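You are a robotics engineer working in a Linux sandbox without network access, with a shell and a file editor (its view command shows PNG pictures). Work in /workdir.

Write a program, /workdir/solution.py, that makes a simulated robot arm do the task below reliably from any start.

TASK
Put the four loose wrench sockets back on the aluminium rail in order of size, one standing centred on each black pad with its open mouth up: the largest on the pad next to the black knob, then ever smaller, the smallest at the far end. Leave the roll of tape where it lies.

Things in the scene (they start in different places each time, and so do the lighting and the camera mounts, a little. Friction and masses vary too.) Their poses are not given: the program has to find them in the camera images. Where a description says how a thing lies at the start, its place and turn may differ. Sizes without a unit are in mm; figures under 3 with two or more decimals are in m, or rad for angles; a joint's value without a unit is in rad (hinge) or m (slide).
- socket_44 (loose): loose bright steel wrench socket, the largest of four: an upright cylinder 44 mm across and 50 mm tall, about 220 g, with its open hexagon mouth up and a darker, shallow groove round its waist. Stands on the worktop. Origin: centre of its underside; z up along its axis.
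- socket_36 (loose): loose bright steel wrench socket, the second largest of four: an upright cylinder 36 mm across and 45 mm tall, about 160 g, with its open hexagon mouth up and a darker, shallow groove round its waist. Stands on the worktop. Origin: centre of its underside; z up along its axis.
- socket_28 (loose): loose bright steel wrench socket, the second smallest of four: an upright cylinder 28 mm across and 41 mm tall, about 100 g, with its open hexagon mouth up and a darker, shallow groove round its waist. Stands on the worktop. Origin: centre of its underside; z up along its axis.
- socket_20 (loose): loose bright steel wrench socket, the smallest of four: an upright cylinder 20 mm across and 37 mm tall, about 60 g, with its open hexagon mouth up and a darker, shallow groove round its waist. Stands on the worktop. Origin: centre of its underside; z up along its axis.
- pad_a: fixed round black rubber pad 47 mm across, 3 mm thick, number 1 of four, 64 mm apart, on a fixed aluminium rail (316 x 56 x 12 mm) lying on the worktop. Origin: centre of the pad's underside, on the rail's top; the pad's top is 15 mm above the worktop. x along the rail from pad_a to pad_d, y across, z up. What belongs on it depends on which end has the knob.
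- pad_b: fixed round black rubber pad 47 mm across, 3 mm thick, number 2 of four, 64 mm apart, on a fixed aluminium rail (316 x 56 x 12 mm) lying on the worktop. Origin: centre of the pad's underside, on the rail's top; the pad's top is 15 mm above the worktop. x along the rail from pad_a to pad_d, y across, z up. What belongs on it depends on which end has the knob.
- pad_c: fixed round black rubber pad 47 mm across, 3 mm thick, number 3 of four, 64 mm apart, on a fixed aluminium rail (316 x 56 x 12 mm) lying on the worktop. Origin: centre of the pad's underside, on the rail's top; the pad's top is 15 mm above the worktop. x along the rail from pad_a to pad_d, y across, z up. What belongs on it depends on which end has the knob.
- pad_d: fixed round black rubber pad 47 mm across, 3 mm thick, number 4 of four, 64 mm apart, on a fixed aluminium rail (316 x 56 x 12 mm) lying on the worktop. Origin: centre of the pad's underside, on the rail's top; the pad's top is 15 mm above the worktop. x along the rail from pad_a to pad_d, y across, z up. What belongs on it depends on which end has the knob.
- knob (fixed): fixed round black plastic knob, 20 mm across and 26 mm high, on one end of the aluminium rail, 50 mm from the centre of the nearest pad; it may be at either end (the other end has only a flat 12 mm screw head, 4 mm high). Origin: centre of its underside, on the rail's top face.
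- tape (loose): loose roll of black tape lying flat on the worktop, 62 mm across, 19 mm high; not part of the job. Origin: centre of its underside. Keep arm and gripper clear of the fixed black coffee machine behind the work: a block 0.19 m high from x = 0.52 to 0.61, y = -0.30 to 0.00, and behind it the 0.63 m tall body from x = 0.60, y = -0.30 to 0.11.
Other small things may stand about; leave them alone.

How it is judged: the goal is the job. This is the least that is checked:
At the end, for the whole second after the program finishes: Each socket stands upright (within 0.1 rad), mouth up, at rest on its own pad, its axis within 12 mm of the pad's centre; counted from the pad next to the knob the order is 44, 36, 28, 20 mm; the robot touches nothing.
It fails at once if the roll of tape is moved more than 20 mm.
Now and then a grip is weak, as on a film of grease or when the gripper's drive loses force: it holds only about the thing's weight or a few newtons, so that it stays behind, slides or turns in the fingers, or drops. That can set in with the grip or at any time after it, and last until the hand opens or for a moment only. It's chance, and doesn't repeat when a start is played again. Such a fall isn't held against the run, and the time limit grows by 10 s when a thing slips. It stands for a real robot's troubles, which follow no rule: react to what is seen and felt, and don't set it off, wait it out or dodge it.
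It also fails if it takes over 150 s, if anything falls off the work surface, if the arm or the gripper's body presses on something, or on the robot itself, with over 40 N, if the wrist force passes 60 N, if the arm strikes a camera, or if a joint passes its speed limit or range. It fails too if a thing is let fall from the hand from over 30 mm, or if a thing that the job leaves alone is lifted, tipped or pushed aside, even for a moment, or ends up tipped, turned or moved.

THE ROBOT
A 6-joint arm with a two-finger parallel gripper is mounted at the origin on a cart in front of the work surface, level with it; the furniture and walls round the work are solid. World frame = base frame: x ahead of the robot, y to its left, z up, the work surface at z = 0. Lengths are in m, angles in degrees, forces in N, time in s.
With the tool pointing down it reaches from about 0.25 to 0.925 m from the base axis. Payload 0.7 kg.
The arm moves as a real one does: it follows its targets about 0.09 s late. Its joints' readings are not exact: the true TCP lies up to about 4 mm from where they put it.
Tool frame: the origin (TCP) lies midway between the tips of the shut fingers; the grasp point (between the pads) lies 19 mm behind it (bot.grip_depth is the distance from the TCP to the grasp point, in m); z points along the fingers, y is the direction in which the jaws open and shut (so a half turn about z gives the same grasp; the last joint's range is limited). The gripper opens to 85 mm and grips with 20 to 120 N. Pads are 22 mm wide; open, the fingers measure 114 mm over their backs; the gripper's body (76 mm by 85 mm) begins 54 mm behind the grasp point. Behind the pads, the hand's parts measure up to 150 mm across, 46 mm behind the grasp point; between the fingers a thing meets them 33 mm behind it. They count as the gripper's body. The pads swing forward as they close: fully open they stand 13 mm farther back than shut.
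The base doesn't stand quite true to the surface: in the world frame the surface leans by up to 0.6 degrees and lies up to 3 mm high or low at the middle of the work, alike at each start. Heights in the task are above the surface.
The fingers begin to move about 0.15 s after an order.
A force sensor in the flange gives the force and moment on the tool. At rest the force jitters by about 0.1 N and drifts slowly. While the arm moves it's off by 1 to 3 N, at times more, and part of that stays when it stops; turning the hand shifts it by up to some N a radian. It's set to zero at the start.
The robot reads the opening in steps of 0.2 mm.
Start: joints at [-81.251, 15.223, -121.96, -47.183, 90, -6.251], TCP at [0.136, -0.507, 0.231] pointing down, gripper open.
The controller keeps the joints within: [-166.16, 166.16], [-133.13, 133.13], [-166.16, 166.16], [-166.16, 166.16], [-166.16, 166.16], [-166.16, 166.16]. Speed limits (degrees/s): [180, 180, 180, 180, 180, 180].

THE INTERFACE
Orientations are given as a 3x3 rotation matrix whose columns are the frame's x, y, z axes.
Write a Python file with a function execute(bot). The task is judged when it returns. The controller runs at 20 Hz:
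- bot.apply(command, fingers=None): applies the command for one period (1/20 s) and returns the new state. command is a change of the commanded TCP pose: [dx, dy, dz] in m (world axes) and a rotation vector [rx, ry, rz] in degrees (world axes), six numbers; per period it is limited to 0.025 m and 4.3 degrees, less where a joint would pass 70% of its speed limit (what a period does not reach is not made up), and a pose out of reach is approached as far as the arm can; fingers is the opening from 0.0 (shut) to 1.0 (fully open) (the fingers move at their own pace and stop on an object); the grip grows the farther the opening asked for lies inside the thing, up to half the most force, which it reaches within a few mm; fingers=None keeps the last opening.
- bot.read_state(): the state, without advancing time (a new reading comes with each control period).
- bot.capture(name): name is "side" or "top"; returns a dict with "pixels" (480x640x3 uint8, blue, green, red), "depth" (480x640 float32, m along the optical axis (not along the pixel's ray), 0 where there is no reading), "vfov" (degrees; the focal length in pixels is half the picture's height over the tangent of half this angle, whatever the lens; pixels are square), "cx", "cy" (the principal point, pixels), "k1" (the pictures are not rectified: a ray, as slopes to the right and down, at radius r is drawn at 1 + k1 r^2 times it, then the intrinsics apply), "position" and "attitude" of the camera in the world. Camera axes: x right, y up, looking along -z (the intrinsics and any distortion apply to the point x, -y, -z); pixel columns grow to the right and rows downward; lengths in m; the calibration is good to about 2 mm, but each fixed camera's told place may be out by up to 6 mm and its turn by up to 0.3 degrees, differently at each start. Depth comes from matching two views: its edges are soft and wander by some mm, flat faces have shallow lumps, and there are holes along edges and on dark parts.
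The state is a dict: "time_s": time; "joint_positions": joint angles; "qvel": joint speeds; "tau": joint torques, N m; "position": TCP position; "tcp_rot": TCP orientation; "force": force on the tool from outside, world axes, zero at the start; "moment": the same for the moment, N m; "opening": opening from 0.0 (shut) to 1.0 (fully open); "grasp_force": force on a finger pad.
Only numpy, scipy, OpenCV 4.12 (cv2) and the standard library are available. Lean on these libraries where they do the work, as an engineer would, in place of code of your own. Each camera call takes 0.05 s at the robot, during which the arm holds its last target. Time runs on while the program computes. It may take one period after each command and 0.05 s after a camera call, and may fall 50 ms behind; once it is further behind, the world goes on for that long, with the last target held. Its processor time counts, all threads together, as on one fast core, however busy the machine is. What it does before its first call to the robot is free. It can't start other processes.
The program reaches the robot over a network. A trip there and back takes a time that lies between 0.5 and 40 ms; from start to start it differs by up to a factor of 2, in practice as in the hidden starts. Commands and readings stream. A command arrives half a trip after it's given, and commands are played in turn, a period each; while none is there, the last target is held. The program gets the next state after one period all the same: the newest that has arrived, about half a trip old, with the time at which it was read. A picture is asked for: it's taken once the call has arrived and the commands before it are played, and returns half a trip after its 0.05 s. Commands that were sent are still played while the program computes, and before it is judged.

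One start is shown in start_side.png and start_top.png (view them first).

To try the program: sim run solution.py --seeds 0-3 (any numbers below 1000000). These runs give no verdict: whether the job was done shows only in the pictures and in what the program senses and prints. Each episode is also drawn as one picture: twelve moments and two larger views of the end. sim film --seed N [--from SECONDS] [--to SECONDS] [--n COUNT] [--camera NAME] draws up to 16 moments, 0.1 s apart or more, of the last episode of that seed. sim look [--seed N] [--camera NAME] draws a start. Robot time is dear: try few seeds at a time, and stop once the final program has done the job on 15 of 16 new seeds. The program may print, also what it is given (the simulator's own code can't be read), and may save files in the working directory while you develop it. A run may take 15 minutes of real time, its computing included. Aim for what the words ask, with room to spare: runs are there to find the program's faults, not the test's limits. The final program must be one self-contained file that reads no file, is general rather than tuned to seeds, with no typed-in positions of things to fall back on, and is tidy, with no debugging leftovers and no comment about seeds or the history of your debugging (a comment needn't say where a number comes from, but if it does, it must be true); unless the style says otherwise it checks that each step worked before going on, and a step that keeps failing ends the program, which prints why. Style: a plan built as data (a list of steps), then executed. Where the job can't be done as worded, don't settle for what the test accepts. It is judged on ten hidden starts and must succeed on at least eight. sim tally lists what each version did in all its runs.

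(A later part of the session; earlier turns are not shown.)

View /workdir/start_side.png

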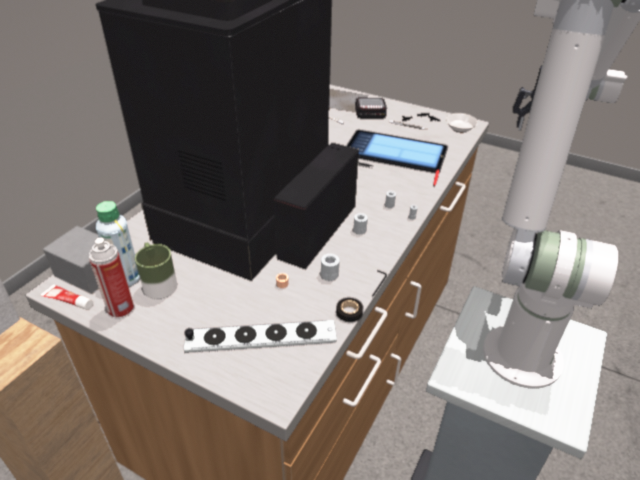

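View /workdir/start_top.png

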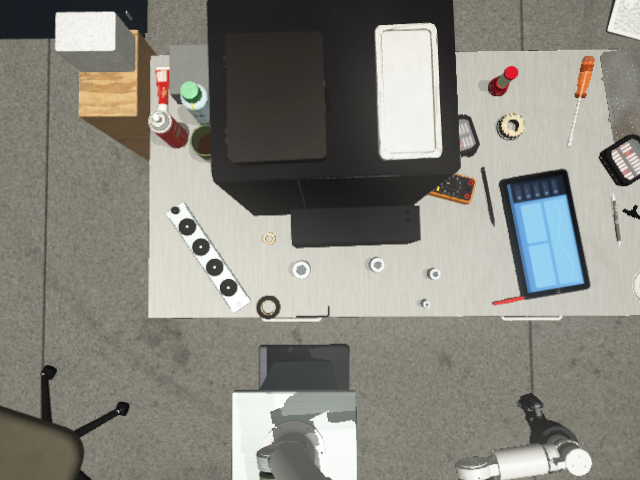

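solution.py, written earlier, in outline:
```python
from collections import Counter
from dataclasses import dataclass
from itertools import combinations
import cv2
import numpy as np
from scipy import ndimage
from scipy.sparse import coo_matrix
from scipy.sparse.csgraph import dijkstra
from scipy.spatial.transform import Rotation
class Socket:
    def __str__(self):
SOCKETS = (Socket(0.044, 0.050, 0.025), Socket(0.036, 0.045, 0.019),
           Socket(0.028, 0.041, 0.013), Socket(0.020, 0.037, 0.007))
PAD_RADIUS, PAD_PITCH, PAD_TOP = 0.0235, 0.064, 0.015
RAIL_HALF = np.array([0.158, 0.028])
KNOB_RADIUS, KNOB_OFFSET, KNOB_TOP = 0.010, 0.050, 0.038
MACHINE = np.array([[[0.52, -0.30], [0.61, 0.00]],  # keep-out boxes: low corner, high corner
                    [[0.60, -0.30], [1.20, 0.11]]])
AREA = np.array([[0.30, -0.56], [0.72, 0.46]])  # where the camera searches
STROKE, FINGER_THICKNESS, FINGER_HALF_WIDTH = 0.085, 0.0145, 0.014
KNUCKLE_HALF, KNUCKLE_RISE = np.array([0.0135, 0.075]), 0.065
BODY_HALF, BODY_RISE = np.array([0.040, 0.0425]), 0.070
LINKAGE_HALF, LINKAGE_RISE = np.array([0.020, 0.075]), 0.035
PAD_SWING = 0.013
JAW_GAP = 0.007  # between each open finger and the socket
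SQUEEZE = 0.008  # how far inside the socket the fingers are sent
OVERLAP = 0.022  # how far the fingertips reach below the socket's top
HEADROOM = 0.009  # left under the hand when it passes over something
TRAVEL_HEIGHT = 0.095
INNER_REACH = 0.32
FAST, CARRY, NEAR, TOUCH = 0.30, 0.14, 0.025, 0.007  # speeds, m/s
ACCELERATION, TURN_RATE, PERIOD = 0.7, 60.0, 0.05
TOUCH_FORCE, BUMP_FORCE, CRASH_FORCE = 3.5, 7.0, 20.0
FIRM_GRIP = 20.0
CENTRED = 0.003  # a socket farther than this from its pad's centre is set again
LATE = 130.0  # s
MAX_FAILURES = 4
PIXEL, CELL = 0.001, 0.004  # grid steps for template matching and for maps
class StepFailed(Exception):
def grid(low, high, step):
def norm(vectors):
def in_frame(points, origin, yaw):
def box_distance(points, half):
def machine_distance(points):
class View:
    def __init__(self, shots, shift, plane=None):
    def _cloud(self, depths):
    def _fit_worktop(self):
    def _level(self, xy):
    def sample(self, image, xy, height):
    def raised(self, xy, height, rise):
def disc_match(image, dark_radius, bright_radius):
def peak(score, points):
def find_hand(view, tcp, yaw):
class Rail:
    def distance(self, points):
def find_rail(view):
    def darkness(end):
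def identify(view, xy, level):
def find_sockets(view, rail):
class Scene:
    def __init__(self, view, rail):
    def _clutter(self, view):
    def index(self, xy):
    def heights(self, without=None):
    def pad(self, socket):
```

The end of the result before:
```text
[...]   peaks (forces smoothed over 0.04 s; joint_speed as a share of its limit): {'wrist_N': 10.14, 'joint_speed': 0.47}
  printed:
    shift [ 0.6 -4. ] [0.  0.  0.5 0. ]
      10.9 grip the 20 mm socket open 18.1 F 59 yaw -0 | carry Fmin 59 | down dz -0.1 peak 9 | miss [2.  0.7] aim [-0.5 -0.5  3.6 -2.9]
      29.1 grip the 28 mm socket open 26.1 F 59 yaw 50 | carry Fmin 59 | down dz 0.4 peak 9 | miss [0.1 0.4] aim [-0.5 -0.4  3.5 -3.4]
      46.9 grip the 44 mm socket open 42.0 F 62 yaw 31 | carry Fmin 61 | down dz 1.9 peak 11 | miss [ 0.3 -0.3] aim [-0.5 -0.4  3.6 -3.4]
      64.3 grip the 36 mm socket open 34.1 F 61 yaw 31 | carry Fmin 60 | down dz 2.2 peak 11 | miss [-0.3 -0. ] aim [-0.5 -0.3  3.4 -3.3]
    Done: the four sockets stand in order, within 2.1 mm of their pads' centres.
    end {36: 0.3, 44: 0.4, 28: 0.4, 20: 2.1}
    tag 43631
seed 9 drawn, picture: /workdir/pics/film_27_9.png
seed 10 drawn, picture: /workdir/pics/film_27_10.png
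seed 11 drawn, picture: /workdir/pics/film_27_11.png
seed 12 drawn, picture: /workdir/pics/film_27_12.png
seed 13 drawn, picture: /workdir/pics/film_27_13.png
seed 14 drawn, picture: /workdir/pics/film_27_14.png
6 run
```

```bash
cd /workdir; cat > hook.py <<'E'
_S={'done':[], 'n':0}
_where=[.12,.03,.004,-.012]
def HOOK(b,c,f):
    j=getattr(b,'job',None)
    if j and b.step[0]=='carry' and j.arm.held and j.arm.held not in _S['done'] and norm(np.array(c[:2]))>.003:
        k=int(b.pics[0][2]['position'][0]*1e5);w=_where[(len(_S['done'])+k)%4]
        if j.rail.distance(j.arm.state['position'][:2])<w+.025:
            _S['done'].append(j.arm.held);_S['n']=7;_S['f']=(j.arm.held.diameter+.0005)/STROKE;print(f' [DROP {w} at {j.arm.state["time_s"]:.1f}] ',end='')
    if _S['n']>0: _S['n']-=1;f=_S['f']
    return c,f
E
python3 mkdev.py hook.py; cp dev.py droptest.py; sim run droptest.py --seeds 15-17
```

```text
seed 15: ran (146.56 s, 10.4 s of it while the program computed)
  peaks (forces smoothed over 0.04 s; joint_speed as a share of its limit): {'wrist_N': 13.21, 'joint_speed': 0.5}
  printed:
    shift [-0.7 -1.3] [ 0.2  0.   3.  -0. ]
      10.8 grip the 20 mm socket open 18.1 F 59 yaw 7 [DROP 0.004 at 13.0]  | carry Fmin 0 | down dz 30.7 peak 013.8 s: set_down failed: the 20 mm socket is not in the hand
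      19.7 grip the 20 mm socket open 18.1 F 59 yaw 7 | carry Fmin 59 | down dz 0.3 peak 13 | miss [ 0.1 -0.2] aim [0.2 0.1 3.1 0.2]
      32.6 grip the 28 mm socket open 26.1 F 60 yaw 7 [DROP -0.012 at 36.3]  | carry Fmin 0 | down dz 30.7 peak 236.9 s: set_down failed: the 28 mm socket is not in the hand
      49.6 grip the 44 mm socket open 42.0 F 62 yaw 7 [DROP 0.12 at 52.9]  | carry Fmin 053.1 s: carry failed: the grip on the 44 mm socket is weak (0 N)
      66.8 grip the 44 mm socket open 42.3 F 61 yaw 7 | carry Fmin 61 | down dz -0.3 peak 6 | miss [1.  0.7] aim [ 0.2  0.2  3.4 -1.9]
      90.0 grip the 36 mm socket open 34.1 F 62 yaw 7 [DROP 0.03 at 95.3]  | carry Fmin 096.0 s: carry failed: the 36 mm socket is not in the hand
      107.7 grip the 36 mm socket open 34.1 F 61 yaw -20 | carry Fmin 60 | down dz 0.0 peak 9 | miss [ 0.8 -0.1] aim [ 0.1  0.1  3.9 -2. ]
    122.2 s: check failed: the 28 mm socket is not seen standing mouth up
    129.2 s: check failed: the 28 mm socket is not seen standing mouth up
    136.4 s: check failed: the 28 mm socket is not seen standing mouth up
    143.7 s: check failed: the 28 mm socket is not seen standing mouth up
    Giving up: check failed 4 times: the 28 mm socket is not seen standing mouth up
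    end {44: 1.2, 36: 0.8, 20: 0.2}
    tag 44007
seed 16: ran (149.9 s, 7.98 s of it while the program computed)
  peaks (forces smoothed over 0.04 s; joint_speed as a share of its limit): {'wrist_N': 15.87, 'joint_speed': 0.5}
  printed:
    shift [1.6 7.2] [ 0.4  0.   5.8 -0. ]
      10.9 grip the 44 mm socket open 42.3 F 61 yaw 10 [DROP -0.012 at 14.9]  | carry Fmin 0 | down dz 30.7 peak 115.7 s: set_down failed: the 44 mm socket is not in the hand
      23.1 grip the 44 mm socket open 42.3 F 61 yaw 16 | carry Fmin 6123.9 s: carry failed: the hand ran into something (20 N)
      33.2 grip the 44 mm socket open 42.3 F 61 yaw 16 | carry Fmin 6134.1 s: carry failed: the hand ran into something (20 N)
      43.5 grip the 44 mm socket open 42.3 F 61 yaw 16 | carry Fmin 61 | down dz 2.1 peak 149.2 s: set_down failed: the grip on the 44 mm socket is weak (17 N)
      57.1 grip the 36 mm socket open 34.1 F 60 yaw -0 [DROP 0.12 at 59.9]  | carry Fmin 1160.1 s: carry failed: the grip on the 36 mm socket is weak (11 N)
      68.9 grip the 36 mm socket open 34.3 F 60 yaw 16 | carry Fmin 60 | down dz 0.1 peak 11 | miss [0.9 1.9] aim [ 0.2 -0.6  6.9 -3.4]
      83.8 grip the 28 mm socket open 26.1 F 59 yaw 16 [DROP 0.03 at 88.1]  | carry Fmin 088.7 s: carry failed: the 28 mm socket is not in the hand
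      95.7 grip the 28 mm socket open 26.1 F 60 yaw -75 | carry Fmin 60 | down dz 0.2 peak 12 | miss [-0.2 -0.6] aim [ 0.2 -0.5  6.8 -3.1]
      111.5 grip the 20 mm socket open 17.9 F 59 yaw 16 [DROP 0.004 at 117.4]  | carry Fmin 0 | down dz 30.7 peak 0118.2 s: set_down failed: the 20 mm socket is not in the hand
    125.4 s: check failed: the 20 mm socket is not seen standing mouth up
    132.7 s: check failed: the 20 mm socket is not seen standing mouth up
    139.9 s: check failed: the 20 mm socket is not seen standing mouth up
    147.2 s: check failed: the 20 mm socket is not seen standing mouth up
    Giving up: check failed 4 times: the 20 mm socket is not seen standing mouth up
    end {44: 1.6, 28: 0.6, 36: 2.1}
    tag 43407
seed 17: ran (145.39 s, 8.36 s of it while the program computed)
  peaks (forces smoothed over 0.04 s; joint_speed as a share of its limit): {'wrist_N': 13.11, 'joint_speed': 0.48}
  printed:
    shift [ 4.6 -1.1] [ 0.3  0.   4.6 -0. ]
      10.5 grip the 20 mm socket open 18.1 F 59 yaw 16 [DROP 0.004 at 13.0]  | carry Fmin 0 | down dz 30.7 peak 113.7 s: set_down failed: the 20 mm socket is not in the hand
      19.7 grip the 20 mm socket open 18.1 F 59 yaw 16 | carry Fmin 59 | down dz 0.3 peak 13 | miss [0.3 2. ] aim [ 0.6 -0.8  3.2 -2. ]
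      32.9 grip the 44 mm socket open 42.3 F 61 yaw 60 [DROP -0.012 at 37.8]  | carry Fmin 038.4 s: carry failed: the 44 mm socket is not in the hand
      45.8 grip the 44 mm socket open 42.3 F 61 yaw 16 | carry Fmin 61 | down dz 0.6 peak 8 | miss [ 1.1 -0.6] aim [ 0.3 -0.8  5.2 -2. ]
      59.5 grip the 36 mm socket open 34.1 F 60 yaw 16 [DROP 0.12 at 62.8]  | carry Fmin 063.0 s: carry failed: the grip on the 36 mm socket is weak (0 N)
      71.6 grip the 36 mm socket open 34.3 F 60 yaw 10 | carry Fmin 872.2 s: carry failed: the grip on the 36 mm socket is weak (8 N)
      81.4 grip the 36 mm socket open 34.3 F 60 yaw 10 | carry Fmin 60 | down dz 0.1 peak 8 | miss [1.5 0.2] aim [-0.2 -0.9  7.8 -4. ]
      96.8 grip the 28 mm socket open 26.1 F 60 yaw 16 | carry Fmin 997.4 s: carry failed: the grip on the 28 mm socket is weak (9 N)
      107.9 grip the 28 mm socket open 26.1 F 60 yaw 16 [DROP 0.03 at 113.0]  | carry Fmin 0113.6 s: carry failed: the 28 mm socket is not in the hand
    121.0 s: check failed: the 28 mm socket is not seen standing mouth up
    128.2 s: check failed: the 28 mm socket is not seen standing mouth up
    135.3 s: check failed: the 28 mm socket is not seen standing mouth up
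    142.5 s: check failed: the 28 mm socket is not seen standing mouth up
    Giving up: check failed 4 times: the 28 mm socket is not seen standing mouth up
    end {44: 1.2, 36: 1.5, 20: 2.0}
    tag 45722
seed 15 drawn, picture: /workdir/pics/film_30_15.png
seed 16 drawn, picture: /workdir/pics/film_30_16.png
seed 17 drawn, picture: /workdir/pics/film_30_17.png
3 run
```

```bash
cd /workdir; cat > show2.py <<'E'
import pickle,sys
from solution import *
rows=[]
for tag in sys.argv[1:]:
    log,pics,shift=pickle.load(open(f'data/run_{tag}.pkl','rb'))
    v0=View([p[2] for p in pics[:4]],shift);r=find_rail(v0)
    v=View([p[2] for p in pics[-10:-6]],shift,v0.plane);c=r.pads.mean(0)
    g=grid(c-.16,c+.16,.0006);a=v.sample(v.colour,g,.02)[::-1,::-1].astype('u1')
    h=cv2.applyColorMap(np.clip(v.sample(v.height,g,.02)[::-1,::-1]/.06*255,0,255).astype('u1'),cv2.COLORMAP_TURBO)
    side=cv2.resize(pics[-1][2]['pixels'][240:400,170:370],(660,a.shape[0]),interpolation=cv2.INTER_CUBIC)
    rows.append(np.hstack([a,h,side])[:533,:1720])
cv2.imwrite('t.png',np.vstack(rows))
E
python3 show2.py 44007 43407 45722; sim film --seed 16 --from 22.6 --to 24.2 --n 6 --camera side
```

View /workdir/t.png

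```text
picture: /workdir/pics/part_1_16.png
```

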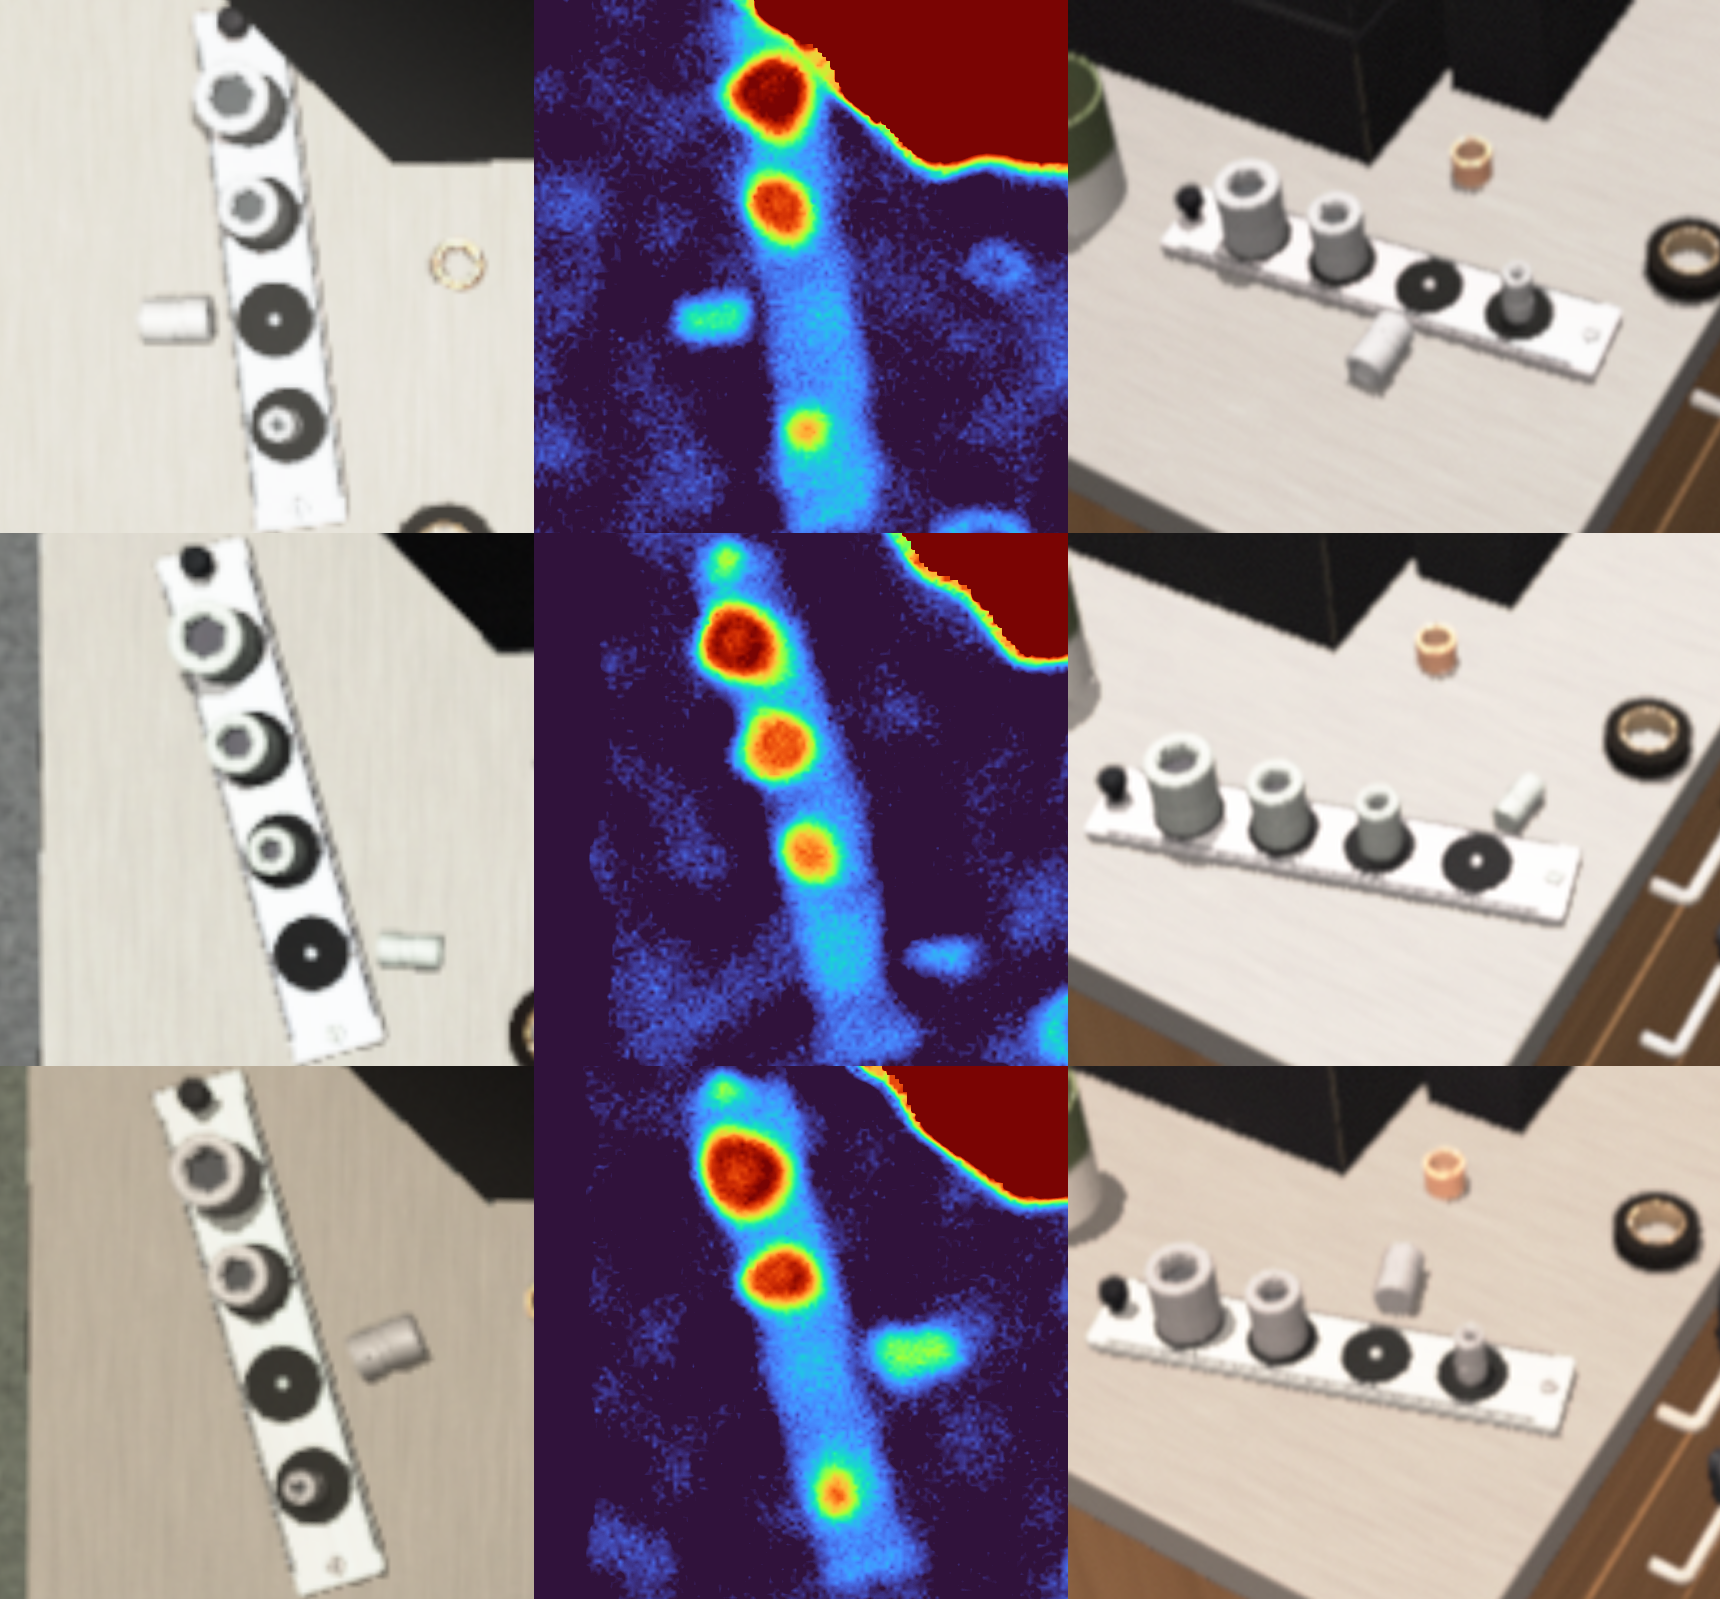

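```bash
cd /workdir; rm -f data/run_44007.pkl data/run_43407.pkl data/run_45722.pkl; seq 100 139 | xargs -P4 -I{} sim look --seed {} --camera top > looks.txt; head -3 looks.txt; python3 - <<'E'
import cv2,re,numpy as np
fs=sorted(re.findall(r'/workdir/\S+png',open('/workdir/looks.txt').read()),key=lambda f:f[-7:])
I=[cv2.imread(f) for f in fs];print(len(I),I[0].shape)
I=[i[150:335,130:500] for i in I]
cv2.imwrite('/workdir/t.png',np.vstack([np.hstack(I[k:k+5]) for k in range(0,len(I),5)]))
E
```

View /workdir/t.png

```text
picture: /workdir/pics/look_1.png
picture: /workdir/pics/look_2.png
picture: /workdir/pics/look_4.png
40 (480, 640, 3)
```

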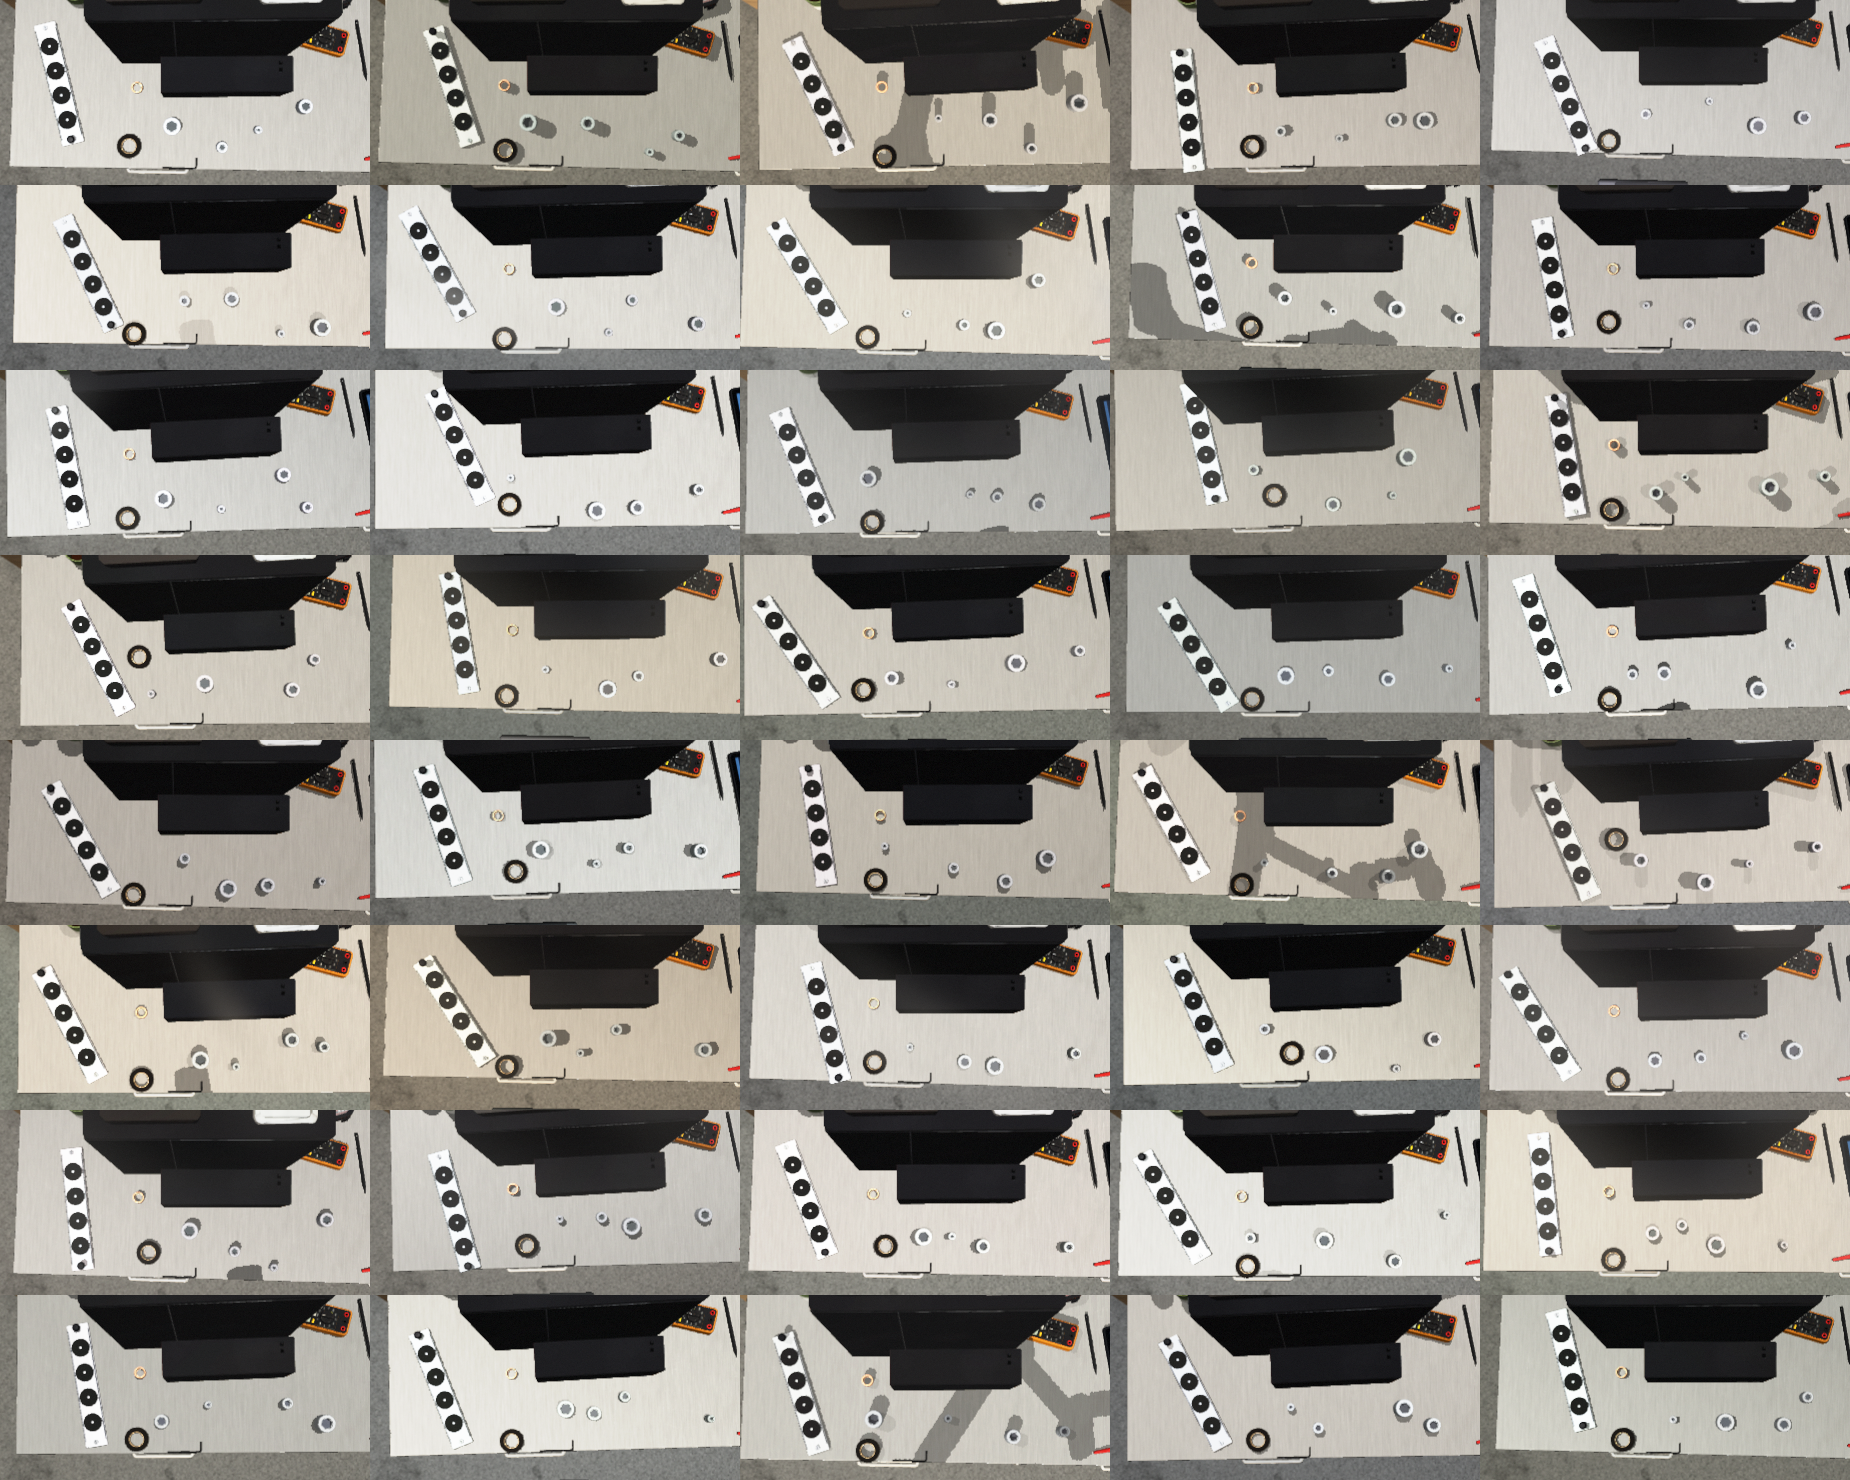

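```bash
cd /workdir; for s in $(seq 100 139); do echo $s $(sim look --seed $s --camera top); done > looks2.txt; python3 - <<'E'
import cv2,re,numpy as np
fs=sorted(re.findall(r'/workdir/\S+png',open('/workdir/looks.txt').read()),key=lambda f:f[-7:])
new={int(l.split()[0]):cv2.imread(l.split()[-1]).astype('f4') for l in open('/workdir/looks2.txt')}
m=[min(new,key=lambda s:abs(new[s]-cv2.imread(f)).mean()) for f in fs]
print(np.array(m).reshape(8,5))
E
```

```text
[[109 110 111 112 113]
 [114 115 116 117 118]
 [119 120 121 122 123]
 [124 125 126 127 128]
 [129 130 131 132 133]
 [134 135 136 137 138]
 [139 102 101 103 100]
 [104 105 106 107 108]]
```

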